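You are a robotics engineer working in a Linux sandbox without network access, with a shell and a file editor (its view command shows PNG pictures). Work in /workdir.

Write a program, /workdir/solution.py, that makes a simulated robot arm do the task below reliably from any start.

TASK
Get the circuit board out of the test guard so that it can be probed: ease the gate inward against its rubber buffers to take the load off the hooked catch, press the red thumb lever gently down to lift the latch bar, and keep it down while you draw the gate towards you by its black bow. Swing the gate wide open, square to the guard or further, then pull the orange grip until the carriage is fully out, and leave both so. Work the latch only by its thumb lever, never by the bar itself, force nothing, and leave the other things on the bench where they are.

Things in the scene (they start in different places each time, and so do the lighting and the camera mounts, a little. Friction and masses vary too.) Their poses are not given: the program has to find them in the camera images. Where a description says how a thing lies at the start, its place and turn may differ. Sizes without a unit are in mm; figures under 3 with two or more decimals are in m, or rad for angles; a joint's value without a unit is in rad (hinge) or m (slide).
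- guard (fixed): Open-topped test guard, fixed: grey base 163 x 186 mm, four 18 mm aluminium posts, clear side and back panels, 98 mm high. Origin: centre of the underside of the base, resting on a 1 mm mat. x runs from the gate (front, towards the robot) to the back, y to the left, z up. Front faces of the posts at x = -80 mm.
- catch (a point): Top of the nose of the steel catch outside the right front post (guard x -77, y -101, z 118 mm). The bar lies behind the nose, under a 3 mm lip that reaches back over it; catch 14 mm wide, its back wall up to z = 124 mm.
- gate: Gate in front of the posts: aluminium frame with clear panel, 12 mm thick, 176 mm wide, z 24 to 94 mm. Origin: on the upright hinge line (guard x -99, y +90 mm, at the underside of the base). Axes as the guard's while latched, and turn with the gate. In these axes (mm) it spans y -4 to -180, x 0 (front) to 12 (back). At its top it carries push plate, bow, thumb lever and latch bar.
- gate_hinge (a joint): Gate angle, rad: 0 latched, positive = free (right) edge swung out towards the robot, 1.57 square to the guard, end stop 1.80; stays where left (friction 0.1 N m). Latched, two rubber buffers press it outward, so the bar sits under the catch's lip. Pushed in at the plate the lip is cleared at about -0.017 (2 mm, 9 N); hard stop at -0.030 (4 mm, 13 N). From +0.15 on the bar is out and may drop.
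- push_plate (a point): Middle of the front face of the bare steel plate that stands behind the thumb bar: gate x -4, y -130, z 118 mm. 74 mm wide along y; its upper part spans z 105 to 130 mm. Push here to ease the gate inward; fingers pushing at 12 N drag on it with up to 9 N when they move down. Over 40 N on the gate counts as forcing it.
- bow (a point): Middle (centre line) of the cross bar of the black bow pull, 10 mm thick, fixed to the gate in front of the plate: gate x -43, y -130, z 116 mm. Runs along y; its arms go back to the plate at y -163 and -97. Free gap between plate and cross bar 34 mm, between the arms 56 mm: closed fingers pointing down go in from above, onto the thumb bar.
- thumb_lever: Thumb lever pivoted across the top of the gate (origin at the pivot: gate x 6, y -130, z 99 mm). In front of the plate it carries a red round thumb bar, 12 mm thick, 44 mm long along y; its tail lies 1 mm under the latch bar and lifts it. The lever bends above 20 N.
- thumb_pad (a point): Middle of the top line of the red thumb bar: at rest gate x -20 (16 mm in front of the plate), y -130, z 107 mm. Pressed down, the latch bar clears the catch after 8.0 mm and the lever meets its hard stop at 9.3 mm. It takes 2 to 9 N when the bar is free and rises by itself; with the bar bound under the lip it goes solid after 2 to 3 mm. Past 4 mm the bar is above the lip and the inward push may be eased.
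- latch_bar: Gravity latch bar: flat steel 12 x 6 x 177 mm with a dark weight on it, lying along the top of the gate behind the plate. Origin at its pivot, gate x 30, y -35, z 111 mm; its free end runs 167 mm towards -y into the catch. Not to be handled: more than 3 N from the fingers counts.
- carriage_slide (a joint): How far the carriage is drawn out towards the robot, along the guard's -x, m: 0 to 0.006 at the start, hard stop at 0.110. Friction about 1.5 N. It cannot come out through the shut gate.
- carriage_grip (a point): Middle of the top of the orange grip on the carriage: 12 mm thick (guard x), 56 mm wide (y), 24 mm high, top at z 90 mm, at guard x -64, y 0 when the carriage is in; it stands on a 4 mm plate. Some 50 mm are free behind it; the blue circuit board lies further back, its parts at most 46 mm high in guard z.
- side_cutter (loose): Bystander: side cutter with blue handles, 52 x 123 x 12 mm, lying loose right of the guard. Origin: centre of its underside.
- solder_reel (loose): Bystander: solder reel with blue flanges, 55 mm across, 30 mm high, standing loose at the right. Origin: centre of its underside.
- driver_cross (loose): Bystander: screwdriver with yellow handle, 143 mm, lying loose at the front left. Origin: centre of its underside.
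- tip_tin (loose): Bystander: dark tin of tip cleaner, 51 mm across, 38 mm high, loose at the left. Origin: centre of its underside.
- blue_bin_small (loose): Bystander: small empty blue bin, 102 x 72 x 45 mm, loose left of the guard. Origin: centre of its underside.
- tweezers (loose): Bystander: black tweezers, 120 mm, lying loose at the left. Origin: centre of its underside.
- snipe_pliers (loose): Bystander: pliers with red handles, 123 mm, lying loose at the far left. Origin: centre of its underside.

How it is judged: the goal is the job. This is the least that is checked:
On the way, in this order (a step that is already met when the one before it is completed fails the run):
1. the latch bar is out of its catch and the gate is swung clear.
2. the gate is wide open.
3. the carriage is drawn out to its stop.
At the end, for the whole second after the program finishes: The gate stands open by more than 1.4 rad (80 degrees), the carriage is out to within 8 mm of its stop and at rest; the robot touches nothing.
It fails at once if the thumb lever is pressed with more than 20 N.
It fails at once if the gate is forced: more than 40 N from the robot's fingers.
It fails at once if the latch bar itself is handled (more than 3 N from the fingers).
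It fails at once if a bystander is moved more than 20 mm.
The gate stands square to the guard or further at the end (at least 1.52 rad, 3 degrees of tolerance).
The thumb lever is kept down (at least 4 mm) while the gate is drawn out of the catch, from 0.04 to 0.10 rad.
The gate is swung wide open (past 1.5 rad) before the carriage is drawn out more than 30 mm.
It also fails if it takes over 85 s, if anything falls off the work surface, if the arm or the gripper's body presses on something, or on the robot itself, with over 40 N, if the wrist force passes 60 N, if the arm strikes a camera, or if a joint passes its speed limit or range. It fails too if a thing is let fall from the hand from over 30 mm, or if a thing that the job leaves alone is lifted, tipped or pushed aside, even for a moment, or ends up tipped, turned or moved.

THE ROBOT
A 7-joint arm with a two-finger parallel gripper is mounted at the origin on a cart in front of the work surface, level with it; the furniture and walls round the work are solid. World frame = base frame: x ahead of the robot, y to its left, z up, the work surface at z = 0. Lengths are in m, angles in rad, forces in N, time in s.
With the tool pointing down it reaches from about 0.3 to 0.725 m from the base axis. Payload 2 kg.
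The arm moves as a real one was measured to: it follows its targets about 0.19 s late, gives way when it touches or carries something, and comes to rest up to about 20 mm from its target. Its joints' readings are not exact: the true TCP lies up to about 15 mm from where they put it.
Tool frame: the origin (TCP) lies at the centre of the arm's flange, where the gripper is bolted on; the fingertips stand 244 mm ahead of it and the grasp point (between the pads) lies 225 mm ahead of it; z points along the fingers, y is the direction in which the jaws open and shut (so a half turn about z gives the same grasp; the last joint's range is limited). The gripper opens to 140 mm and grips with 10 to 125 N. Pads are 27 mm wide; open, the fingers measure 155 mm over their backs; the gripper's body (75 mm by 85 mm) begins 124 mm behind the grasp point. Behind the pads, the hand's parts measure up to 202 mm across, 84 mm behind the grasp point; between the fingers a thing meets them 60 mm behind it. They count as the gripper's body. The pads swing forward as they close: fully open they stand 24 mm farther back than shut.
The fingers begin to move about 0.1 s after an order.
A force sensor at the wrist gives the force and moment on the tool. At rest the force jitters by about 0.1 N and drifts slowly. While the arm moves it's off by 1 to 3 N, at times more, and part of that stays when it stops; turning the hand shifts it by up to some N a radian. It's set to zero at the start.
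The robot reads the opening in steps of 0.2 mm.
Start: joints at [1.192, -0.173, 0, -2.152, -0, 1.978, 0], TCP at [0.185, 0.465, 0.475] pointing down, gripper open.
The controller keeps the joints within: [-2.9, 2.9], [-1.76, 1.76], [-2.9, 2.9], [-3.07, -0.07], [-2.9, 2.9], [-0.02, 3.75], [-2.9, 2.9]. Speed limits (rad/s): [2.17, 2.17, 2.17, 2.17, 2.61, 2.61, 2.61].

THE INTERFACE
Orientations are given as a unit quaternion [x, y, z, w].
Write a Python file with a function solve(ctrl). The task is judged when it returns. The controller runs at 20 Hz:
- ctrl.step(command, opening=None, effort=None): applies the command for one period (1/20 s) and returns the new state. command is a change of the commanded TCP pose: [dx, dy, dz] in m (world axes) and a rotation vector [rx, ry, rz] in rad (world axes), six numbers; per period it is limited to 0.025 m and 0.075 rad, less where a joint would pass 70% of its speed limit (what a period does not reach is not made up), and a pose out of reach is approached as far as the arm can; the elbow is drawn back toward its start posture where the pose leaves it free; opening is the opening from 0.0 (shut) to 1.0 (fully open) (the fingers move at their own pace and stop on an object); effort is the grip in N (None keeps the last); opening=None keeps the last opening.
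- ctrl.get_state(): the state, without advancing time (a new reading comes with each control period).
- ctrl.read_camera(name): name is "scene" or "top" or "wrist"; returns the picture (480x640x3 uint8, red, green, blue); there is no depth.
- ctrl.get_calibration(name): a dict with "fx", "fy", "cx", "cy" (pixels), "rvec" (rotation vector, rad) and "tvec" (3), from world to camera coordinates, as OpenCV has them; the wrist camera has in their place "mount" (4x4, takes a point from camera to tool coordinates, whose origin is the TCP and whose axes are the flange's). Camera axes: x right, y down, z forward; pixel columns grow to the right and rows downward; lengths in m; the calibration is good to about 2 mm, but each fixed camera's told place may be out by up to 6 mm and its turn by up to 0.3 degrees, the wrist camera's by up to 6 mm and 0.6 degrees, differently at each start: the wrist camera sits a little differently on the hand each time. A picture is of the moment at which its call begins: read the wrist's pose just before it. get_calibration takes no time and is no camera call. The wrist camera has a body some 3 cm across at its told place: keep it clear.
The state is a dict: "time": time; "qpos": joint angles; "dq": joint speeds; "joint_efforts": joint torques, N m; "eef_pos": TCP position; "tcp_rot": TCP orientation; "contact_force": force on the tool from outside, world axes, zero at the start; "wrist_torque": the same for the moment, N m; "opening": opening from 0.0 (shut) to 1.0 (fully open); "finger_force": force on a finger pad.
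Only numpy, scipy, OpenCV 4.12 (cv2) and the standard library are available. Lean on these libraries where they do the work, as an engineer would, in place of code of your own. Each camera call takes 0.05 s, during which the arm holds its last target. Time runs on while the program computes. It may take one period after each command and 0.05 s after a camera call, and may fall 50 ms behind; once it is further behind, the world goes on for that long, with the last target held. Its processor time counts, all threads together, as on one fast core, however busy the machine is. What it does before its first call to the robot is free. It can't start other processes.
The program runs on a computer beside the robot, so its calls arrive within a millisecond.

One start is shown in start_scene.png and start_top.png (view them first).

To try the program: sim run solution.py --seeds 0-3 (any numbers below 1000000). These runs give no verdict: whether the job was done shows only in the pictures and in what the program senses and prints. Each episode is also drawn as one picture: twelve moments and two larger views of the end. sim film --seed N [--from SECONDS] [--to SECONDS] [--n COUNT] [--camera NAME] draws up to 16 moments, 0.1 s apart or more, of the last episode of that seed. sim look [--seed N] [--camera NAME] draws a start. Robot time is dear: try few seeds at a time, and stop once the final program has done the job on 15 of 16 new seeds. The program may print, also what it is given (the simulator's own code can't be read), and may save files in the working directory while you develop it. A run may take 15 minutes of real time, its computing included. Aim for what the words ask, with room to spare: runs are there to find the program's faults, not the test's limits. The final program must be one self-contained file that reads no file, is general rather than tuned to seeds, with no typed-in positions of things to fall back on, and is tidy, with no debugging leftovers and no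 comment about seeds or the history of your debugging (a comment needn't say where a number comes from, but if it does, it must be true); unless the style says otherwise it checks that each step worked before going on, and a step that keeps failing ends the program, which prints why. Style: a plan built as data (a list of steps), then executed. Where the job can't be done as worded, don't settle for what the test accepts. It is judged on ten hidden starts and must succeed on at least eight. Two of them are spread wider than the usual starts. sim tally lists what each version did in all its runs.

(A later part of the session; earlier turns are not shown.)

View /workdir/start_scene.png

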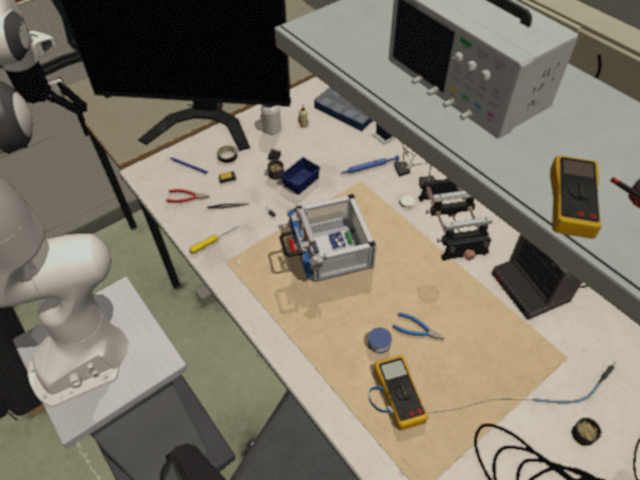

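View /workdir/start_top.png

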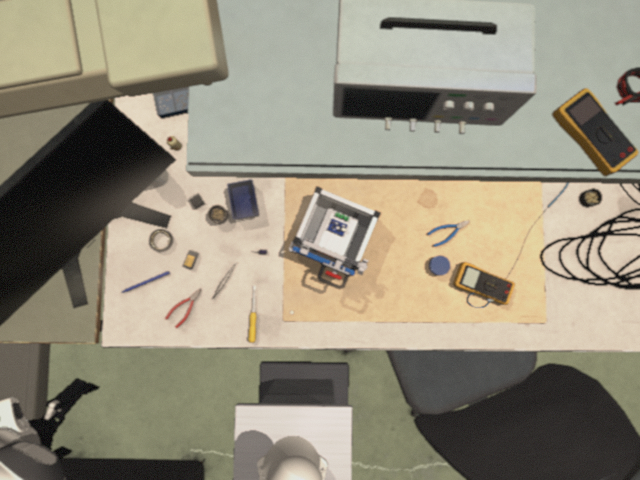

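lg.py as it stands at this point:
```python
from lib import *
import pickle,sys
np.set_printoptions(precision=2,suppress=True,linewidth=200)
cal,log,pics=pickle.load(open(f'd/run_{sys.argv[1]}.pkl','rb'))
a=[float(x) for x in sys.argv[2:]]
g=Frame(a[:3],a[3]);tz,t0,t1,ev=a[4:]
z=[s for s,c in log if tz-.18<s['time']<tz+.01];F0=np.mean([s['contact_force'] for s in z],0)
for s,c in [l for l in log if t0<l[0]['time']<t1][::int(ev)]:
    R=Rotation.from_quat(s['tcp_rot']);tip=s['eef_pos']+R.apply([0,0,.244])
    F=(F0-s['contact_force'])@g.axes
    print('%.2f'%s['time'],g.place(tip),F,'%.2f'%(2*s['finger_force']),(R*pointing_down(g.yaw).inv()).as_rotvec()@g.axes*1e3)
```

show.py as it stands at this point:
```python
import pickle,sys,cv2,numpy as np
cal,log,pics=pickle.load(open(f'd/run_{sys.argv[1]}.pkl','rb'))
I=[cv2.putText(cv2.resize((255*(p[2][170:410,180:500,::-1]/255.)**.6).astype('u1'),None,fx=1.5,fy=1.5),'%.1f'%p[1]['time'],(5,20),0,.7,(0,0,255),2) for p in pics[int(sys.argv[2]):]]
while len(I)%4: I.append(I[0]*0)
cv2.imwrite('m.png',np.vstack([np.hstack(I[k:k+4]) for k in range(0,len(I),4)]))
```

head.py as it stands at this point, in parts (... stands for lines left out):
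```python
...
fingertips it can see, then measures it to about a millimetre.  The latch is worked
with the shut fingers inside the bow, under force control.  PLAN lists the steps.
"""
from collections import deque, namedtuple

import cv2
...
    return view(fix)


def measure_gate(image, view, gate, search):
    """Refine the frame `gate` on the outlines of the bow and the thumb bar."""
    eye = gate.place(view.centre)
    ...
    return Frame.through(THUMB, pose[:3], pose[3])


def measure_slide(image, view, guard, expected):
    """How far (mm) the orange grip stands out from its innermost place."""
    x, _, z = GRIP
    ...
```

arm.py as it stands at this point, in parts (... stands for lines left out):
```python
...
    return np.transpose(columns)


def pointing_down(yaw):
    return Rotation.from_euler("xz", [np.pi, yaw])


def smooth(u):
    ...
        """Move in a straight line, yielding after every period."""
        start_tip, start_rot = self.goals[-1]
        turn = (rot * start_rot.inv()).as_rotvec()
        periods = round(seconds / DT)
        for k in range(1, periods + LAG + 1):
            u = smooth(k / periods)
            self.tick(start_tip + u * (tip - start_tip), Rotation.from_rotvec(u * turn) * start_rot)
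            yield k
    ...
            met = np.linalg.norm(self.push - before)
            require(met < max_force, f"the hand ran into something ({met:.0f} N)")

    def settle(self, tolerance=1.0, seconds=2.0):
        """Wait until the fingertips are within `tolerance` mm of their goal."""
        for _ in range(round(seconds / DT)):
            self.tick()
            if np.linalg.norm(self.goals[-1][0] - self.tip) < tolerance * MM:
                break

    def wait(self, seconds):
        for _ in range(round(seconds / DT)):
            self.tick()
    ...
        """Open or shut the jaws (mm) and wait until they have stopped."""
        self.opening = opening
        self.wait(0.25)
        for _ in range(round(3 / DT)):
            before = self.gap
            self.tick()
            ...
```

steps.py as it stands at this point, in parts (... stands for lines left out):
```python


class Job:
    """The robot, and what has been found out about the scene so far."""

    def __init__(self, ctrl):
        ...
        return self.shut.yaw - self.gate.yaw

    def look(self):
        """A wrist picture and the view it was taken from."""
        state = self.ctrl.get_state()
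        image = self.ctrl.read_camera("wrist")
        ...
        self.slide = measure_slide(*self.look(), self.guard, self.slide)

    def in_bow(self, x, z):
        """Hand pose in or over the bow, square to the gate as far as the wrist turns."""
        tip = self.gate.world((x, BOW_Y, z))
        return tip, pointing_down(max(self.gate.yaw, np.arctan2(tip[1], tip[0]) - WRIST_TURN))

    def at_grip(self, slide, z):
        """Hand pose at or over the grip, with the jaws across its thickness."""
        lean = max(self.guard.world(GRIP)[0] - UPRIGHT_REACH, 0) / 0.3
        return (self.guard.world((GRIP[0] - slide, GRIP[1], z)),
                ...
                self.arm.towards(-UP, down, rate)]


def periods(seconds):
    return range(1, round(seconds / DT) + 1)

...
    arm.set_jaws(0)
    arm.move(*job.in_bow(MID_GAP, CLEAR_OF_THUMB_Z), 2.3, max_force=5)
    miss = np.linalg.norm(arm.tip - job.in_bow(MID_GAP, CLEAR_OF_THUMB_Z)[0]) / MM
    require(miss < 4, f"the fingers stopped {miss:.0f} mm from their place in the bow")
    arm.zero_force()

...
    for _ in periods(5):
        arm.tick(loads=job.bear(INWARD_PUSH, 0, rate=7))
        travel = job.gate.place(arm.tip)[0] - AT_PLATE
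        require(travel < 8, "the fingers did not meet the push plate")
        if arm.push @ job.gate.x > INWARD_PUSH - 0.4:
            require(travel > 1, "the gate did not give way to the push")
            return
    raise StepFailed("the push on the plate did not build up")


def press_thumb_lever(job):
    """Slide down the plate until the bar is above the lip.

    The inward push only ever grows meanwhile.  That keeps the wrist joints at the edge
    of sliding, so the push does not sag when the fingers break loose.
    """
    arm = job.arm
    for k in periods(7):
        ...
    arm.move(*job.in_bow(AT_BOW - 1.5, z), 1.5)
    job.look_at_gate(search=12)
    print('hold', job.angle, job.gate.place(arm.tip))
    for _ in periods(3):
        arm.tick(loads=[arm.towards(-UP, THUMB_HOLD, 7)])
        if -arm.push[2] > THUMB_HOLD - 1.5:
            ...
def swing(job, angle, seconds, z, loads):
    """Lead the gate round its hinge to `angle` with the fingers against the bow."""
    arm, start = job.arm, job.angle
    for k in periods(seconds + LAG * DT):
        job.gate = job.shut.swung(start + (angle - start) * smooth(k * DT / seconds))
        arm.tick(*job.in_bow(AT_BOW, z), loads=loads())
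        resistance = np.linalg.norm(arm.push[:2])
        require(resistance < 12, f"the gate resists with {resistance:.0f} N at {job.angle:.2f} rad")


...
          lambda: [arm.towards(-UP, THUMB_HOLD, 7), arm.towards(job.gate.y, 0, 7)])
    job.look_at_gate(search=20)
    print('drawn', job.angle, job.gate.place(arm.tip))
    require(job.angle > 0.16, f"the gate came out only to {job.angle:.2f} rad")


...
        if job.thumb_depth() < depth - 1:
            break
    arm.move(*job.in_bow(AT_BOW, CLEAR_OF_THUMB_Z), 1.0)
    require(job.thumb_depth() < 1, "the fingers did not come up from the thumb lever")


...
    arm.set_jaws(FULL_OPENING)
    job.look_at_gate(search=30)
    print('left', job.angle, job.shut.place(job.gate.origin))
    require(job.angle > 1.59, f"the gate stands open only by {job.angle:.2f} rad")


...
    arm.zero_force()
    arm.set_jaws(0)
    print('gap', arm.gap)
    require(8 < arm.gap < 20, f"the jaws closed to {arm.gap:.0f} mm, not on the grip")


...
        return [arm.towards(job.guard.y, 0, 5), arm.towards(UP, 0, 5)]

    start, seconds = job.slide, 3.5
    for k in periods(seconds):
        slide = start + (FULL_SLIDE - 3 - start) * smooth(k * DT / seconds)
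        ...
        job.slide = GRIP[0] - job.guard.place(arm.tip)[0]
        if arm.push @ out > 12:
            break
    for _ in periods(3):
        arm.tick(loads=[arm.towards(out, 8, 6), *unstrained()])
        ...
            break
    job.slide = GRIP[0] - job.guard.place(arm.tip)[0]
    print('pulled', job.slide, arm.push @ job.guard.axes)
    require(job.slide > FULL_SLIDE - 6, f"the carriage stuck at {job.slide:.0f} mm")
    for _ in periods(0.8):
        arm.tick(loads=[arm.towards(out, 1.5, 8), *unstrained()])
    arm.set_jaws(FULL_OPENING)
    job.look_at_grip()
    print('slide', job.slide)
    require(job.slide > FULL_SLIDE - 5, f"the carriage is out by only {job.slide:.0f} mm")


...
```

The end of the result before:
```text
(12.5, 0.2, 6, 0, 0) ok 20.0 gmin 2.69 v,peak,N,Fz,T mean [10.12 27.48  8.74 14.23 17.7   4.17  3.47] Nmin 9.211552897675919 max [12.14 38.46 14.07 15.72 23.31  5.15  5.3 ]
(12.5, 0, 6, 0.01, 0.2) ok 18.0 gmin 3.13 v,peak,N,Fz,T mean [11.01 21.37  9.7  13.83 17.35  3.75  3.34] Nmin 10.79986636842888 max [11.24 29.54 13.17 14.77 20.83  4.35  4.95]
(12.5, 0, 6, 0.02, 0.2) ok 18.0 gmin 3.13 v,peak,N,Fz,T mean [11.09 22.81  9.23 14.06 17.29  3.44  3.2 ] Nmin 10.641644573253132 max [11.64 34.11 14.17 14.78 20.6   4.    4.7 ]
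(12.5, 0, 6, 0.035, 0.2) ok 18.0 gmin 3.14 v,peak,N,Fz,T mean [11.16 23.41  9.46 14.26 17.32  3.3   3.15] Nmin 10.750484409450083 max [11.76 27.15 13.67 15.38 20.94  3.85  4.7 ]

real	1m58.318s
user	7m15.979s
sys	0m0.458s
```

```bash
cd /workdir; python3 - <<'E'
h=open('head.py').read()
a=h.index('def measure_gate');b=h.index('def measure_slide')
h=h[:a]+'''def measure_gate(image, view, gate, search, with_thumb=True):
    """Refine the frame `gate` on the outlines of the bow and the resting thumb bar."""
    eye = gate.place(view.centre)
    rods = [rod(DARK, (-43, -149, 116), (-43, -111, 116), 5, eye, 16),
            rod(DARK, (-32, -163, 116), (-16, -163, 116), 5, eye, 10),
            rod(DARK, (-32, -97, 116), (-16, -97, 116), 5, eye, 10)]
    if with_thumb:
        rods.append(rod(RED, (-20, -148, 101), (-20, -112, 101), 6, eye, 12))
    pose, share = fit_outline(
        colour_maps(image), np.vstack(rods),
        lambda places, p: view.project(Frame.through(THUMB, p[:3], p[3]).world(places)),
        np.append(gate.world(THUMB), gate.yaw), search)
    require(share > 0.6, f"only {share:.0%} of the bow's outline is in the wrist picture")
    return Frame.through(THUMB, pose[:3], pose[3])


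'''+h[b:]
open('head.py','w').write(h)
r=open('arm.py').read()
r=r.replace('''def pointing_down(yaw):
    return Rotation.from_euler("xz", [np.pi, yaw])
''','''def pointing_down(yaw, lean_axis=UP, lean=0.0):
    return Rotation.from_rotvec(-lean * lean_axis) * Rotation.from_euler("xz", [np.pi, yaw])


def periods(seconds):
    return range(1, round(seconds / DT) + 1)
''')
r=r.replace('''        periods = round(seconds / DT)
        for k in range(1, periods + LAG + 1):
            u = smooth(k / periods)''','''        for k in periods(seconds + LAG * DT):
            u = smooth(k * DT / seconds)''')
r=r.replace("range(round(seconds / DT))","periods(seconds)").replace("range(round(3 / DT))","periods(3)").replace("tolerance=1.0, seconds=2.0","tolerance=1.5, seconds=1.0")
open('arm.py','w').write(r)
E
cat > steps.py <<'E'

# ------------------------------------------------------------------------ steps

# Places of the middle of the shut fingertips in the gate's frame, mm.
BOW_Y = -130
AT_PLATE, MID_GAP, AT_BOW = -17.5, -21.0, -24.5
HOVER_Z, OVER_THUMB_Z, THUMB_TOP_Z = 148, 109.5, 107
# In the guard's frame, mm.
HINGE = (-99, 90, 0)
GRASP_Z = 74
FULL_SLIDE = 110.0
GRASP_OPENING = 38.0

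INWARD_PUSH = 12.5              # N; the lip is cleared at 9 and the gate's stop met at 13
THUMB_HOLD = 13.0               # N; the lever takes up to 9 and bends above 20
PRESS_LIMIT = 26.0              # N; on the lever and dragging on the plate, together
BAR_OUT, UNLATCHED = 0.15, 0.22     # gate angles, rad
SQUARE, WIDE_OPEN = np.pi / 2, 1.68
UPRIGHT_REACH = 0.605           # m; further out the hand leans back to clear the shelf
WRIST_TURN = 2.65               # rad; the most that is asked of the last joint


class Job:
    """The robot, and what has been found out about the scene so far."""

    def __init__(self, ctrl):
        self.ctrl = ctrl
        self.arm = Arm(ctrl)
        self.mount = None       # the wrist camera's view in the tool frame
        self.gate = None        # the gate's frame now
        self.shut = None        # the gate's frame while latched
        self.guard = None
        self.lean = 0.0         # of the hand in the bow, rad
        self.slide = 0.0        # of the carriage, mm

    @property
    def angle(self):
        return self.shut.yaw - self.gate.yaw

    @property
    def thumb_depth(self):
        return THUMB_TOP_Z - self.gate.place(self.arm.tip)[2]

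    def look(self):
        """A wrist picture and the view it was taken from."""
        state = self.ctrl.get_state()
        image = self.ctrl.read_camera("wrist")
        rot = Rotation.from_quat(state["tcp_rot"]).as_matrix()
        return image, View(self.ctrl.get_calibration("wrist"), rot @ self.mount.rot,
                           state["eef_pos"] + rot @ self.mount.centre)

    def look_past_fingers(self):
        """With the fingers in the bow, take the gate's angle from where the bow is seen."""
        seen = measure_gate(*self.look(), self.gate, search=24, with_thumb=False)
        x, y, _ = self.gate.place(seen.world(THUMB))
        self.gate = self.gate.swung(np.arctan2(THUMB[1], THUMB[0]) - np.arctan2(y, x))

    def in_bow(self, x, z):
        """Hand pose in or over the bow, square to the gate as far as the wrist turns."""
        tip = self.gate.world((x, BOW_Y, z))
        yaw = max(self.gate.yaw, np.arctan2(tip[1], tip[0]) - WRIST_TURN)
        return tip, pointing_down(yaw, self.gate.y, self.lean)

    def at_grip(self, slide, z):
        """Hand pose at or over the grip, with the jaws across its thickness."""
        lean = max(self.guard.world(GRIP)[0] - UPRIGHT_REACH, 0) / 0.3
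        return (self.guard.world((GRIP[0] - slide, GRIP[1], z)),
                pointing_down(self.guard.yaw - np.pi / 2, self.guard.y, lean))

    def bear(self, inward, down, rate=7):
        """One period of working towards these forces (N) on the gate, and none sideways."""
        arm = self.arm
        arm.tick(rot=pointing_down(self.gate.yaw, self.gate.y, self.lean),
                 loads=[arm.towards(self.gate.x, inward, rate), arm.towards(self.gate.y, 0, rate),
                        arm.towards(-UP, down, rate)])

    def swing(self, angle, seconds, loads=lambda: ()):
        """Lead the gate round its hinge to `angle`, with the fingers against the bow."""
        gate, turn = self.gate, angle - self.angle
        for k in periods(seconds + LAG * DT):
            self.gate = gate.swung(turn * smooth(k * DT / seconds))
            self.arm.tick(*self.in_bow(AT_BOW, OVER_THUMB_Z), loads=loads())
            resistance = np.linalg.norm(self.arm.push[:2])
            require(resistance < 12, f"the gate resists with {resistance:.0f} N")


def find_gate(job):
    calibration = job.ctrl.get_calibration("top")
    rot = Rotation.from_rotvec(calibration["rvec"]).as_matrix().T
    job.gate = spot_gate(job.ctrl.read_camera("top"),
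                         View(calibration, rot, -rot @ calibration["tvec"]))


def approach_gate(job):
    """In the pictures taken on the way, only the fingers are dark throughout."""
    pictures = [job.ctrl.read_camera("wrist")
                for k in job.arm.glide(*job.in_bow(-55, 175), 3.5) if k % 12 == 0]
    job.mount = calibrate_mount(np.max(pictures, axis=0), job.ctrl.get_calibration("wrist"))


def hover_over_bow(job):
    arm = job.arm
    arm.wait(0.3)
    job.gate = measure_gate(*job.look(), job.gate, search=70)
    arm.move(*job.in_bow(MID_GAP, HOVER_Z), 1.5)
    arm.settle()
    job.gate = measure_gate(*job.look(), job.gate, search=12)
    if job.shut is None:
        job.shut = job.gate
        job.guard = Frame.through(HINGE, job.gate.origin, job.gate.yaw)


def enter_bow(job):
    arm = job.arm
    arm.set_jaws(0)
    tip, rot = job.in_bow(MID_GAP, OVER_THUMB_Z)
    arm.move(tip, rot, 2.3, max_force=5)
    miss = np.linalg.norm(arm.tip - tip) / MM
    require(miss < 4, f"the fingers stopped {miss:.0f} mm from their place in the bow")
    arm.zero_force()


def ease_gate_inward(job):
    arm = job.arm
    for _ in arm.glide(*job.in_bow(AT_PLATE + 1, OVER_THUMB_Z), 0.7):
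        if arm.push @ job.gate.x > 2:
            break
    for _ in periods(5):
        job.bear(INWARD_PUSH, 0)
        travel = job.shut.place(arm.tip)[0] - AT_PLATE
        require(travel < 8, "the fingers did not meet the push plate")
        if arm.push @ job.gate.x > INWARD_PUSH - 1:
            require(travel > 1, "the gate did not give way to the push")
            return
    raise StepFailed("the push on the plate did not build up")


def press_thumb_lever(job):
    """Slide down the plate until the bar is above the lip.

    The hand leans back very slowly meanwhile.  That keeps the wrist joints moving, so
    their friction does not let the inward push sag when the fingers break loose.
    """
    arm = job.arm
    for _ in periods(6):
        job.lean += 0.012 * DT
        job.bear(INWARD_PUSH, PRESS_LIMIT, rate=6)
        # The pads feel only forces square to their surface, so not the drag on the plate.
        on_lever_squared = (2 * arm.state["finger_force"]) ** 2 - (arm.push @ job.gate.x) ** 2
        if job.thumb_depth > 5 or on_lever_squared > THUMB_HOLD ** 2:
            break
    require(job.thumb_depth > 4, "the thumb lever stopped short: the bar is bound under the lip")
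    for _ in periods(1.5):
        if -arm.push[2] < THUMB_HOLD + 1:
            break
        job.bear(INWARD_PUSH, THUMB_HOLD - 3, rate=12)


def come_off_plate(job):
    """Rid of the drag on the plate, the holding force takes the lever to its stop."""
    arm = job.arm
    for _ in periods(5):
        job.lean = max(job.lean - 0.03 * DT, 0)
        off_plate = job.gate.place(arm.tip)[0] < MID_GAP
        right_down = job.thumb_depth > 8
        job.bear(0 if right_down or off_plate else -5, THUMB_HOLD)
        if (right_down or off_plate) and arm.push @ job.gate.x < 1 and -arm.push[2] > THUMB_HOLD - 1:
            break
    job.lean = 0.0
    require(job.thumb_depth > 7, f"the thumb lever is only {job.thumb_depth:.1f} mm down")


def take_hold_of_bow(job):
    """Cross the gap to the bow.

    Under full pressure the fingers would tow the gate by the thumb bar.  So the lever
    is let up by 2 mm, which rests the latch bar on top of the catch, until they are across.
    """
    arm, at_stop = job.arm, job.thumb_depth
    job.look_past_fingers()
    for _ in periods(3):
        job.bear(0, -3, rate=8)
        if job.thumb_depth < at_stop - 1.2:
            break
    z = THUMB_TOP_Z - at_stop + 2.6
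    arm.move(*job.in_bow(AT_PLATE, z), 0.3)
    arm.move(*job.in_bow(AT_BOW - 1, z), 1.3)
    job.look_past_fingers()
    gap = job.gate.place(arm.tip)[0] - AT_BOW
    print('gap to bow', gap, 'angle', job.angle)
    require(gap < 2, f"the fingers are still {gap:.0f} mm from the bow")
    for _ in periods(4):
        arm.tick(loads=[arm.towards(-UP, THUMB_HOLD, 7)])
        if -arm.push[2] > THUMB_HOLD - 2:
            break
    require(job.thumb_depth > at_stop - 1, "the thumb lever did not go back down to its stop")


def draw_gate_out(job):
    arm = job.arm
    job.swing(UNLATCHED, 2.0,
              lambda: [arm.towards(-UP, THUMB_HOLD, 7), arm.towards(job.gate.y, 0, 7)])
    job.look_past_fingers()
    print('drawn', job.angle, job.gate.place(arm.tip))
    require(job.angle > BAR_OUT, f"the gate came out only to {job.angle:.2f} rad")


def release_thumb_lever(job):
    arm, at_stop = job.arm, job.thumb_depth
    for _ in periods(3):
        arm.tick(loads=[arm.towards(-UP, -3, 8), arm.towards(job.gate.y, 0, 7)])
        if job.thumb_depth < at_stop - 1.2:
            break
    arm.move(*job.in_bow(AT_BOW, OVER_THUMB_Z), 1.2)
    require(job.thumb_depth < 1, "the fingers did not come up from the thumb lever")


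def swing_gate_open(job):
    arm = job.arm
    job.swing(WIDE_OPEN, 5.0)
    arm.move(*job.in_bow(MID_GAP, OVER_THUMB_Z + 2), 0.6)
    arm.move(*job.in_bow(MID_GAP, HOVER_Z + 5), 1.5)
    arm.set_jaws(FULL_OPENING)
    job.gate = measure_gate(*job.look(), job.gate, search=40)
    print('left', job.angle, job.shut.place(job.gate.origin))
    require(job.angle > SQUARE + 0.02, f"the gate stands open only by {job.angle:.2f} rad")


def find_grip(job):
    job.arm.move(*job.at_grip(job.slide, HOVER_Z + 5), 2.5)
    job.arm.settle()
    job.slide = measure_slide(*job.look(), job.guard, job.slide)
    print('slide', job.slide)


def take_grip(job):
    arm = job.arm
    arm.set_jaws(GRASP_OPENING)
    arm.move(*job.at_grip(job.slide, GRASP_Z), 2.3, max_force=6)
    arm.settle()
    arm.zero_force()
    arm.set_jaws(0)
    print('gap', arm.gap)
    require(8 < arm.gap < 20, f"the jaws closed to {arm.gap:.0f} mm, not on the grip")


def pull_carriage_out(job):
    arm, out = job.arm, -job.guard.x

    def tick(*pose, loads=()):
        arm.tick(*pose, loads=[*loads, arm.towards(job.guard.y, 0, 5), arm.towards(UP, 0, 5)])
        job.slide = GRIP[0] - job.guard.place(arm.tip)[0]

    start, seconds = job.slide, 3.5
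    for k in periods(seconds):
        tick(*job.at_grip(start + (FULL_SLIDE - 3 - start) * smooth(k * DT / seconds), GRASP_Z))
        if arm.push @ out > 12:
            break
    for _ in periods(3):
        tick(loads=[arm.towards(out, 9, 5)])
        if arm.push @ out > 7:
            break
    print('pulled', job.slide, arm.push @ job.guard.axes)
    require(job.slide > FULL_SLIDE - 6, f"the carriage stuck at {job.slide:.0f} mm")
    for _ in periods(0.8):
        tick(loads=[arm.towards(out, 1.5, 8)])


def leave_carriage(job):
    arm = job.arm
    arm.set_jaws(GRASP_OPENING)
    arm.move(*job.at_grip(job.slide, HOVER_Z + 5), 1.8)
    arm.set_jaws(FULL_OPENING)
    job.slide = measure_slide(*job.look(), job.guard, job.slide)
    print('slide', job.slide)
    require(job.slide > FULL_SLIDE - 5, f"the carriage is out by only {job.slide:.0f} mm")


def back_off(job):
    """After a failed step: take the load off, lift the hand clear and open it."""
    arm = job.arm
    job.lean = 0.0
    if job.shut is None or job.shut.place(arm.tip)[2] > HOVER_Z - 5:
        arm.set_jaws(FULL_OPENING)
        return
    for _ in periods(4):
        if np.linalg.norm(arm.push) < 4:
            break
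        arm.tick(loads=[arm.towards(axis, 0, 8) for axis in np.eye(3)])
    if job.shut.place(arm.tip)[2] < GRIP[2] + 6:
        arm.set_jaws(GRASP_OPENING)
    clear = np.append(arm.tip[:2], job.shut.world((0, 0, HOVER_Z + 5))[2])
    for _ in arm.glide(clear, arm.goals[-1][1], 2.0):
        pass
    arm.set_jaws(FULL_OPENING)


# ------------------------------------------------------------------------- plan

def always(job):
    return True


def still_latched(job):
    return job.angle < BAR_OUT


# A step raises StepFailed if it finds that it has not worked.  The hand then backs off
# and the plan resumes at the step whose action is `resume`.
Step = namedtuple("Step", "name action resume needed", defaults=[always])

PLAN = [
    Step("find the gate from above", find_gate, find_gate),
    Step("approach the gate and calibrate the wrist camera", approach_gate, approach_gate),
    Step("measure the latch", hover_over_bow, hover_over_bow),
    Step("put the shut fingers into the bow", enter_bow, hover_over_bow),
    Step("ease the gate inward", ease_gate_inward, hover_over_bow, still_latched),
    Step("press the thumb lever", press_thumb_lever, hover_over_bow, still_latched),
    Step("come off the push plate", come_off_plate, hover_over_bow, still_latched),
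    Step("take hold of the bow", take_hold_of_bow, hover_over_bow, still_latched),
    Step("draw the gate out of the catch", draw_gate_out, hover_over_bow, still_latched),
    Step("let the thumb lever up", release_thumb_lever, hover_over_bow),
    Step("swing the gate wide open and leave it", swing_gate_open, hover_over_bow),
    Step("find the grip", find_grip, find_grip),
    Step("take the grip", take_grip, find_grip),
    Step("pull the carriage out", pull_carriage_out, find_grip),
    Step("let go of the carriage", leave_carriage, find_grip),
]
TRIES = 3


def solve(ctrl):
    job = Job(ctrl)
    actions = [step.action for step in PLAN]
    failures = Counter()
    index = 0
    while index < len(PLAN):
        step = PLAN[index]
        try:
            if step.needed(job):
                step.action(job)
                DBG(job, step)
            index += 1
        except StepFailed as reason:
            failures[step.name] += 1
            print(f"{job.arm.state['time']:.1f} s: could not {step.name}: {reason}")
            back_off(job)
            if failures[step.name] == TRIES:
                print(f"Giving up after {TRIES} failed tries at this step.")
                return
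            index = actions.index(step.resume)
    print(f"Done: gate open by {job.angle:.2f} rad, carriage out by {job.slide:.0f} mm.")
E
sed -i 's/import deque, namedtuple/import Counter, deque, namedtuple/' head.py
cat >> wrap.py <<'E'
def DBG(job,step):
    np.set_printoptions(precision=1,suppress=True,linewidth=200)
    print('%.2f'%job.arm.state['time'],step.action.__name__,job.gate.place(job.arm.tip),job.arm.push@job.gate.axes)
    if step.action is hover_over_bow: print('SHUT %.5f %.5f %.5f %.5f'%(*job.shut.origin,job.shut.yaw),(job.mount.centre-job.ctrl.get_calibration('wrist')['mount'][:3,3])*1e3)
E
cat head.py arm.py > lib.py; cat head.py arm.py steps.py wrap.py > dev.py; sim run dev.py --seeds 1
```

```text
seed 1: ran (55.13 s, 0.17 s of it while the program computed)
  peaks (forces smoothed over 0.04 s; joint_speed as a share of its limit): {'wrist_N': 18.88, 'joint_speed': 0.25}
  printed:
    0.00 find_gate [-481.9  366.8  229.3] [0. 0. 0.]
    4.05 approach_gate [ -54.1 -131.9  174.4] [2.5 0.  0.1]
    6.28 hover_over_bow [ -20.2 -130.4  147.8] [2.7 0.1 0. ]
    SHUT 0.59305 -0.00846 0.00831 -0.20299 [-3.9 -4.1  2.1]
    9.82 enter_bow [ -21.2 -129.7  109.7] [ 0.2  0.  -0. ]
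    12.43 ease_gate_inward [ -14.5 -129.4  109.2] [12.   0.2 -0.8]
    15.38 press_thumb_lever [ -13.7 -129.1  101.4] [ 11.2   0.3 -11. ]
    17.82 come_off_plate [ -20.3 -129.2   98. ] [  0.9  -0.4 -12.8]
    gap to bow 0.1541110039533926 angle 0.02861911422988883
    23.32 take_hold_of_bow [ -25.6 -130.8   97.7] [  1.1   1.4 -11.1]
    drawn 0.21763407878865018 [ -24.2 -131.2   97.3]
    25.52 draw_gate_out [ -24.2 -131.2   97.3] [ -0.2  -0.2 -13.1]
    28.82 release_thumb_lever [ -26.5 -129.9  107.8] [-0.   0.1  0.4]
    left 1.6729779455466782 [-0.9  0.5 -0.9]
    37.33 swing_gate_open [ -21.5 -128.3  154.1] [2.3 0.5 0.1]
    slide 1.863952470539564
    41.08 find_grip [ 86.6  46.8 153.6] [2.4 0.8 0.1]
    gap 10.716
    44.77 take_grip [86.5 43.2 74.8] [-0.3 -0.2 -0.2]
    pulled 110.38684269165327 [-7.1  0.3 -0.4]
    50.73 pull_carriage_out [ 98.  -64.6  73.3] [ 0.3 -4.4 -0.3]
    slide 109.82154082465601
    53.73 leave_carriage [ 97.5 -64.1 154.7] [0.1 0.4 0.1]
    Done: gate open by 1.67 rad, carriage out by 110 mm.
    log 92577
seed 1 drawn, picture: /workdir/pics/film_7_1.png
1 run
```

View /workdir/pics/film_7_1.png

```bash
cd /workdir; python3 lg.py 92577 0.59305 -0.00846 0.00831 -0.20299 9.82 14.6 15.9 1;python3 lg.py 92577 0.59305 -0.00846 0.00831 -0.20299 9.82 15.9 37 4; python3 show.py 92577 -7
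```

View /workdir/m.png

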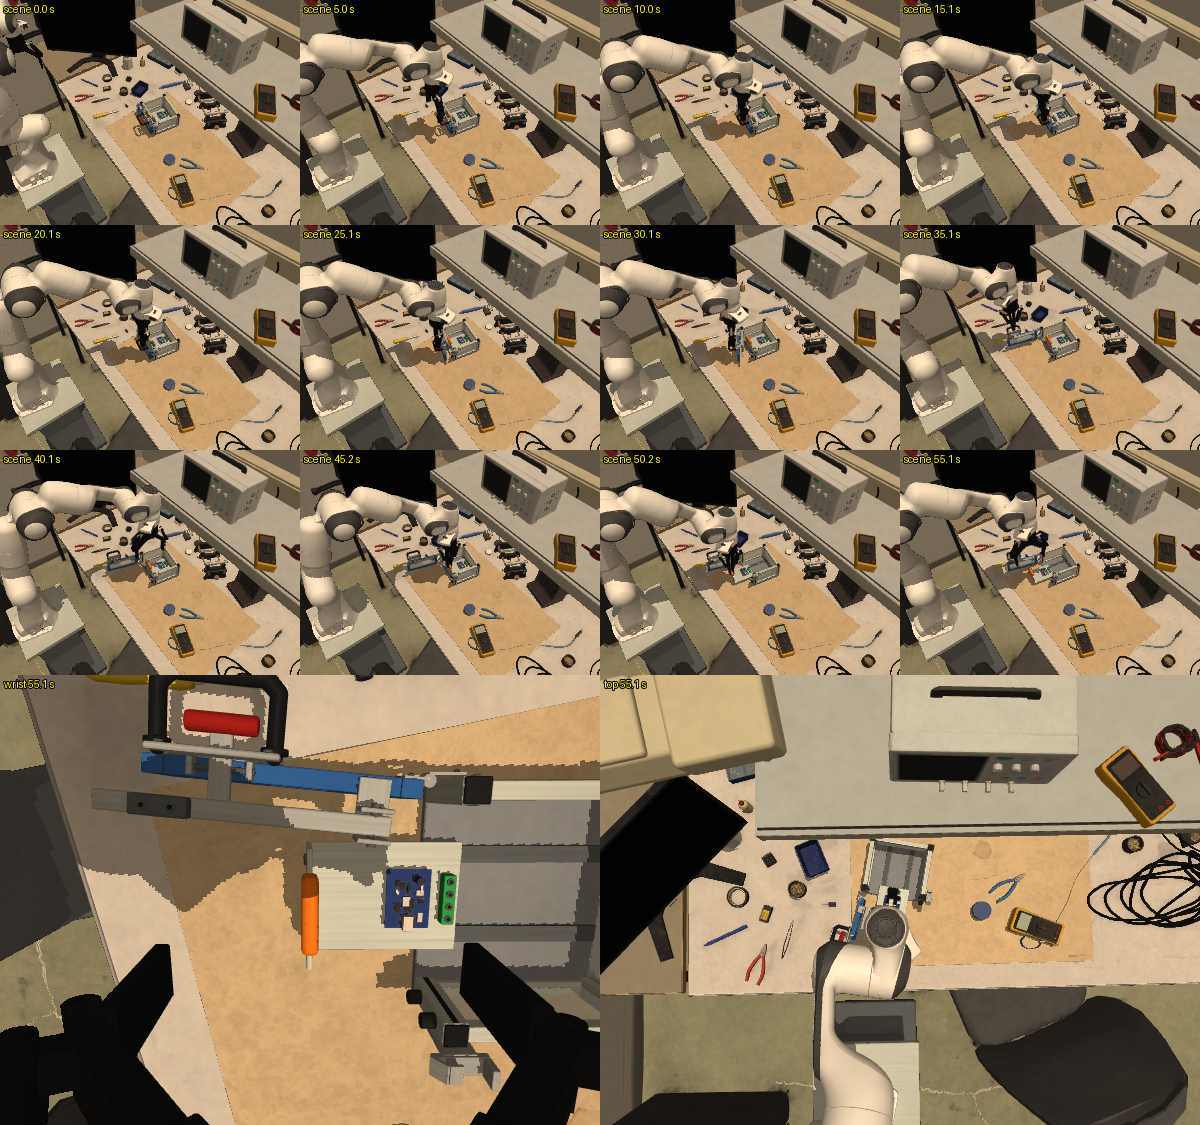

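```text
14.62 [ -13.97 -129.18  106.51] [ 11.1   -0.15 -12.07] 13.03 [  0.   -25.53   0.01]
14.68 [ -14.08 -129.17  105.86] [10.22 -0.2  -9.78] 10.33 [ -0.03 -26.21   0.04]
14.72 [ -14.16 -129.15  105.2 ] [10.18  0.11 -9.89] 10.26 [ -0.04 -27.01   0.06]
14.78 [ -14.14 -129.12  104.68] [10.09  0.09 -9.65] 10.31 [ -0.06 -27.95   0.12]
14.82 [ -14.12 -129.12  104.31] [ 10.41   0.35 -10.32] 10.54 [ -0.07 -28.64   0.11]
14.88 [ -14.1  -129.12  104.12] [ 10.62   0.02 -10.24] 10.76 [ -0.06 -29.02   0.1 ]
14.93 [ -14.09 -129.12  104.1 ] [ 10.91   0.16 -10.26] 10.77 [ -0.06 -29.08   0.11]
14.97 [ -14.09 -129.13  104.09] [ 11.     0.   -10.64] 11.00 [ -0.05 -29.08   0.09]
15.03 [ -14.06 -129.12  104.09] [ 11.44   0.11 -10.82] 11.33 [ -0.03 -29.15   0.09]
15.07 [ -14.02 -129.12  104.07] [ 11.97  -0.21 -11.85] 11.79 [ -0.02 -29.34   0.1 ]
15.12 [ -13.83 -129.13  104.03] [ 12.62   0.19 -13.15] 12.33 [ -0.03 -30.02   0.08]
15.18 [ -13.74 -129.14  103.87] [ 12.1    0.11 -11.98] 12.24 [ -0.04 -30.63   0.07]
15.22 [ -13.71 -129.14  103.42] [ 12.15   0.08 -11.69] 12.22 [ -0.06 -31.48   0.06]
15.28 [ -13.7  -129.14  102.81] [ 12.2   -0.21 -11.19] 11.97 [ -0.11 -32.56   0.09]
15.32 [ -13.69 -129.14  102.11] [ 11.61   0.09 -10.99] 11.75 [ -0.15 -33.76   0.07]
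15.38 [ -13.66 -129.14  101.45] [ 11.2    0.34 -10.97] 11.52 [ -0.18 -35.02   0.07]
15.43 [ -13.64 -129.11  100.82] [ 11.03   0.28 -10.92] 11.30 [ -0.21 -36.15   0.13]
15.47 [ -13.7  -129.09  100.28] [ 10.66   0.38 -10.19] 10.56 [ -0.22 -36.72   0.13]
15.53 [ -13.97 -129.09   99.61] [  9.93  -0.   -10.09] 10.07 [ -0.21 -35.55   0.14]
15.57 [ -14.37 -129.04   98.49] [  9.69   0.18 -10.24] 10.89 [ -0.19 -33.61   0.2 ]
15.62 [ -13.86 -129.06   98.29] [ 10.48   0.41 -10.5 ] 17.82 [ -0.26 -33.6    0.26]
15.68 [ -13.78 -129.08   98.24] [ 11.56   0.44 -12.84] 18.82 [ -0.26 -33.06   0.24]
15.72 [ -13.83 -129.09   98.21] [ 11.13   0.3  -13.65] 19.05 [ -0.24 -32.38   0.21]
15.78 [ -13.9  -129.08   98.2 ] [ 10.94   0.15 -14.06] 19.24 [ -0.23 -31.41   0.25]
15.82 [ -14.05 -129.1    98.2 ] [ 10.85  -0.13 -14.06] 19.14 [ -0.19 -29.79   0.22]
15.88 [ -14.2  -129.1    98.21] [ 10.61   0.23 -14.17] 19.06 [ -0.14 -27.88   0.19]
15.93 [ -14.34 -129.1    98.22] [ 10.5  -0.1 -14. ] 18.93 [ -0.1  -25.76   0.2 ]
16.12 [ -14.86 -129.15   98.29] [  9.53   0.28 -13.89] 17.99 [  0.04 -17.05   0.17]
16.32 [ -15.52 -129.2    98.32] [  8.16  -0.14 -13.53] 15.53 [-0.08 -9.93  0.4 ]
16.52 [ -16.44 -129.25   98.32] [  6.99  -0.02 -13.02] 14.12 [ 0.02 -3.15  0.37]
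16.73 [ -16.99 -129.27   98.32] [  6.67  -0.24 -13.6 ] 13.48 [0.15 0.75 0.3 ]
16.93 [ -17.03 -129.28   98.29] [  6.44  -0.17 -14.22] 13.59 [0.16 0.82 0.28]
17.12 [ -17.26 -129.27   98.23] [  6.08  -0.3  -15.42] 14.65 [0.21 1.45 0.28]
17.32 [ -17.71 -129.26   98.21] [  5.25  -0.13 -14.79] 13.36 [0.28 2.48 0.23]
17.52 [ -18.89 -129.23   98.08] [  2.93  -0.02 -13.54] 12.34 [0.41 3.41 0.19]
17.73 [ -19.87 -129.2    97.98] [  1.72  -0.46 -13.29] 12.17 [0.23 4.19 0.52]
17.98 [ -20.84 -129.17   97.95] [  0.25  -0.36 -12.27] 10.98 [0.34 4.86 0.31]
18.18 [ -21.24 -129.01   98.01] [ -0.45   0.06 -10.43] 9.86 [  0.38   5.01 -10.3 ]
18.38 [ -21.54 -128.82   98.09] [-0.81  0.22 -8.77] 8.71 [  0.42   5.09 -22.23]
18.57 [ -21.83 -128.74   98.16] [-0.65  0.08 -6.56] 7.80 [  0.37   5.17 -26.07]
18.77 [ -21.89 -128.74   98.25] [-0.57  0.3  -4.91] 6.50 [ -0.32   4.08 -25.08]
18.98 [ -21.79 -128.74   98.45] [-0.37  0.23 -3.96] 4.14 [ -0.17   1.81 -25.14]
19.18 [ -21.76 -128.74   98.75] [-0.27  0.28 -2.71] 2.83 [ -0.09   1.08 -25.19]
19.38 [ -21.54 -128.78   99.3 ] [ 0.45  0.22 -2.02] 2.28 [ -0.05   0.09 -25.26]
19.57 [ -21.47 -128.81   99.47] [ 0.41 -0.06 -0.98] 1.48 [ -0.01  -0.21 -25.07]
19.77 [ -21.47 -128.84   99.47] [ 0.65 -0.11 -0.72] 1.29 [  0.04  -0.19 -22.84]
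19.98 [ -21.33 -128.94   99.59] [ 0.83 -0.28 -0.16] 1.36 [  0.07  -0.47 -21.74]
20.18 [ -21.09 -129.03   99.78] [ 1.04 -0.62 -0.16] 1.48 [  0.07  -0.92 -21.9 ]
20.38 [ -21.04 -129.06   99.86] [ 0.88 -0.42 -0.03] 1.56 [  0.08  -1.08 -21.95]
20.57 [ -21.09 -129.29  100.6 ] [ 0.13 -0.35  0.02] 1.15 [  0.12  -2.   -22.38]
20.77 [ -21.69 -130.37  102.77] [-0.45  0.02 -0.68] 0.67 [ -0.86  -4.99 -22.93]
20.98 [ -24.72 -131.09  103.03] [-1.13  0.22 -0.78] 0.98 [ -1.31  -3.55 -23.23]
21.18 [ -27.54 -130.53  101.88] [-1.43  0.51 -0.51] 1.13 [ -1.04  -0.15 -22.48]
21.38 [ -28.09 -130.29  100.93] [-1.17  0.74 -0.99] 1.41 [ -1.01   0.08 -22.09]
21.62 [ -28.1  -130.29  100.92] [-1.18  0.77 -0.9 ] 1.34 [ -1.     0.11 -22.1 ]
21.82 [ -28.5  -130.19  100.58] [-1.45  0.62 -1.66] 1.64 [ -0.96   0.87 -21.97]
22.02 [ -29.84 -129.96   99.47] [-0.96  0.96 -1.5 ] 1.88 [ -0.88   3.41 -21.62]
22.23 [ -30.06 -129.93   99.17] [-1.01  1.08 -3.39] 3.64 [ -0.86   3.95 -21.6 ]
22.43 [ -30.03 -129.93   98.54] [-0.61  1.04 -3.54] 3.90 [ -0.89   4.33 -21.57]
22.62 [ -29.98 -129.94   98.02] [ 0.82  1.15 -7.25] 7.14 [ -0.91   4.58 -21.56]
22.82 [ -30.   -129.92   98.  ] [ 0.4   1.1  -7.61] 7.74 [ -0.91   4.58 -21.54]
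23.02 [ -30.   -129.92   97.89] [ 1.01  1.16 -9.43] 9.35 [ -0.91   4.4  -21.53]
23.23 [ -29.64 -129.97   97.81] [  0.72   1.15 -10.26] 10.35 [ -0.95   3.19 -21.58]
23.43 [ -29.03 -130.05   97.69] [  0.92   1.17 -11.69] 11.67 [ -1.     1.61 -21.7 ]
23.62 [ -28.45 -130.26   97.5 ] [  0.77   0.35 -14.31] 14.27 [ -1.05  -0.62 -22.04]
23.82 [ -28.28 -130.34   97.53] [ -1.49  -0.21 -12.6 ] 13.31 [ -1.07  -3.35 -28.06]
24.02 [ -30.47 -129.86   97.51] [ -0.9   -1.16 -12.48] 13.38 [ -0.82  -2.13 -52.63]
24.23 [ -34.08 -128.94   97.47] [ -0.48  -0.84 -13.21] 13.51 [ -0.39  -2.52 -83.3 ]
24.43 [ -38.19 -127.8    97.42] [ -0.92  -0.59 -12.48] 13.38 [   0.1    -3.93 -113.27]
24.62 [ -43.16 -126.34   97.38] [ -0.74  -1.04 -12.34] 12.98 [   0.46   -1.05 -143.47]
24.82 [ -47.06 -124.96   97.33] [ -0.53  -0.79 -12.85] 13.24 [   0.7     0.81 -171.47]
25.02 [ -48.67 -124.25   97.28] [ -1.24  -0.52 -13.12] 13.48 [   1.19   -3.48 -195.47]
25.23 [ -51.42 -123.15   97.25] [ -0.29  -0.32 -13.28] 13.28 [   1.3    -2.01 -212.81]
25.43 [ -51.99 -122.83   97.26] [ -0.07  -0.18 -13.17] 13.25 [   1.33   -1.71 -221.34]
25.68 [ -52.   -122.82   97.26] [ -0.2    0.06 -13.03] 13.35 [   1.32   -1.7  -221.32]
25.88 [ -51.98 -122.8    97.29] [ -0.31  -0.01 -12.73] 12.89 [   1.34   -1.77 -221.3 ]
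26.07 [ -51.94 -122.79   97.39] [ -0.41   0.35 -11.25] 11.45 [   1.36   -1.94 -221.28]
26.27 [ -51.89 -122.78   97.5 ] [-0.38  0.32 -9.76] 10.02 [   1.38   -2.17 -221.24]
26.48 [ -51.85 -122.78   97.61] [-0.21  0.24 -8.29] 8.64 [   1.4    -2.36 -221.25]
26.68 [ -51.8  -122.78   97.71] [-0.32  0.53 -6.9 ] 7.16 [   1.41   -2.55 -221.24]
26.88 [ -51.75 -122.77   97.82] [-0.22  0.52 -5.53] 5.76 [   1.44   -2.76 -221.23]
27.07 [ -51.71 -122.77   97.93] [-0.43  0.37 -3.9 ] 4.31 [   1.47   -2.96 -221.24]
27.27 [ -51.66 -122.77   98.04] [-0.55  0.5  -2.46] 2.90 [   1.48   -3.15 -221.24]
27.48 [ -51.69 -122.76   98.88] [-0.12  0.59 -2.19] 2.73 [   1.47   -2.67 -221.23]
27.68 [ -51.72 -122.76  100.59] [-0.34  0.94 -2.31] 2.83 [   1.52   -3.24 -221.19]
27.88 [ -51.85 -122.75  100.89] [-0.14  0.58 -1.94] 2.67 [   1.39   -2.64 -221.04]
28.07 [ -52.04 -122.67  102.79] [-0.75  0.79 -1.94] 2.45 [   0.55   -0.11 -220.04]
28.27 [ -52.74 -122.32  106.88] [-0.5   1.29 -1.65] 2.06 [   0.7    -0.75 -219.41]
28.48 [ -54.09 -121.26  107.52] [-0.42  0.81 -0.1 ] 0.64 [   0.5     2.38 -217.49]
28.68 [ -54.05 -121.27  107.56] [-0.16  0.63  0.33] 0.42 [   0.52    2.3  -217.5 ]
28.88 [ -53.91 -121.08  108.03] [0.13 0.06 0.47] 0.00 [   0.49    2.65 -217.11]
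29.07 [ -53.06 -121.04  109.14] [-0.17 -0.18 -0.  ] 0.00 [   0.57    1.7  -217.96]
29.27 [ -53.05 -120.74  109.17] [ 0.22 -0.29  0.38] 0.00 [   0.6     1.67 -231.41]
29.48 [ -54.58 -119.56  109.29] [-0.89  0.12  1.22] 1.17 [   0.11    2.17 -256.02]
29.68 [ -59.67 -117.14  109.21] [-1.35 -0.5   1.5 ] 1.08 [  -0.21    4.78 -292.16]
29.88 [ -66.91 -113.23  109.48] [-0.75 -0.51  1.14] 0.99 [  -0.63    6.75 -338.95]
30.07 [ -73.34 -109.76  110.08] [-1.13 -0.41  0.64] 1.07 [  -0.33    3.39 -395.67]
30.27 [ -79.77 -105.55  110.26] [-1.09 -0.69  1.12] 1.13 [  -0.17    0.59 -460.12]
30.48 [-87.   -99.76 110.18] [-1.36 -1.04  0.59] 1.13 [  -0.97    0.46 -530.85]
30.68 [-94.35 -92.94 110.1 ] [-1.02 -1.07  0.55] 1.16 [  -2.18   -0.04 -607.12]
30.88 [-101.6   -85.61  110.13] [-0.72 -0.72  0.66] 1.16 [  -3.74   -1.18 -687.81]
31.07 [-108.63  -77.73  110.21] [-1.31 -1.    0.71] 1.15 [  -5.88   -2.4  -771.81]
31.27 [-114.92  -68.87  110.22] [-1.33 -0.48 -0.36] 1.18 [  -8.14   -4.13 -857.86]
31.48 [-120.75  -58.19  110.14] [-0.67 -0.99 -0.16] 1.06 [  -6.92   -2.9  -946.4 ]
31.68 [-125.64  -46.94  110.03] [-0.23 -0.79  0.36] 0.94 [   -4.95    -1.19 -1035.26]
31.88 [-129.28  -35.94  109.34] [ 0.95 -0.76 -0.58] 0.75 [   -5.6      0.22 -1122.31]
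32.08 [-131.45  -24.96  109.1 ] [ 1.46 -0.67  0.68] 0.65 [   -5.73     0.52 -1206.97]
32.27 [-133.29  -14.06  109.1 ] [ 0.86 -0.61 -0.35] 0.71 [   -4.56    -0.05 -1288.56]
32.48 [-134.32   -4.07  109.2 ] [ 0.35 -1.17  0.34] 0.89 [   -2.17    -2.93 -1365.54]
32.67 [-134.47    4.9   109.3 ] [ 0.88 -1.11  0.07] 0.77 [   -1.22    -3.46 -1437.17]
32.88 [-133.39   14.71  109.15] [ 1.39 -1.43 -0.6 ] 0.64 [    0.63    -1.74 -1500.83]
33.08 [-131.08   23.34  108.94] [ 1.56 -1.35  0.1 ] 0.60 [    2.27    -0.31 -1557.3 ]
33.27 [-128.65   29.85  108.75] [ 0.92 -1.57 -0.11] 0.61 [    3.86     1.21 -1605.55]
33.48 [-127.15   35.29  108.75] [ 0.86 -1.7   0.84] 0.67 [    5.19     2.11 -1643.21]
33.67 [-126.42   38.38  108.89] [ 0.29 -1.91  0.95] 0.77 [    3.74    -0.08 -1668.73]
33.88 [-126.4    39.25  109.52] [ 0.49 -1.75  0.84] 0.69 [    2.65    -1.35 -1680.28]
34.08 [-126.18   39.17  110.04] [ 0.36 -1.86  0.44] 0.26 [    3.1      0.02 -1681.15]
34.27 [-126.24   39.13  110.07] [ 0.38 -2.34  0.17] 0.06 [    3.35     1.14 -1681.65]
34.48 [-126.47   38.03  109.99] [ 0.39 -2.43  0.14] 0.00 [    1.49     1.23 -1681.8 ]
34.67 [-126.45   35.8   109.88] [ 0.57 -2.25 -0.08] 0.00 [   -0.84     1.19 -1683.93]
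34.88 [-126.4    35.67  110.14] [ 0.15 -2.29  0.24] 0.00 [   -0.17     1.96 -1684.64]
35.08 [-127.16   36.48  111.39] [ 0.53 -2.5   0.33] 0.00 [   -0.25     2.08 -1682.33]
35.27 [-126.88   35.57  115.13] [ 0.61 -2.55  0.49] 0.00 [   -1.45     0.95 -1682.04]
35.48 [-125.47   35.2   122.02] [ 0.36 -2.51 -0.15] 0.00 [   -0.58     1.16 -1683.89]
35.67 [-126.01   35.96  129.99] [ 0.26 -2.56  0.34] 0.00 [   -0.27     0.78 -1682.01]
35.88 [-127.05   35.99  138.5 ] [ 0.63 -2.73  0.29] 0.00 [    0.14     0.28 -1681.23]
36.08 [-127.     34.85  146.46] [ 0.28 -2.47  0.2 ] 0.00 [    1.12     0.13 -1683.66]
36.27 [-126.93   35.23  151.9 ] [ 0.73 -2.48  0.12] 0.00 [    1.32     0.31 -1683.05]
36.48 [-126.66   35.84  153.16] [ 0.52 -2.46  0.28] 0.00 [    0.64    -1.35 -1679.62]
36.67 [-126.38   35.03  153.19] [ 0.35 -2.19  0.46] 0.00 [    1.09    -0.52 -1681.63]
36.88 [-126.32   34.83  153.19] [ 0.38 -2.19  0.07] 0.00 [    1.37     0.1  -1682.27]
```

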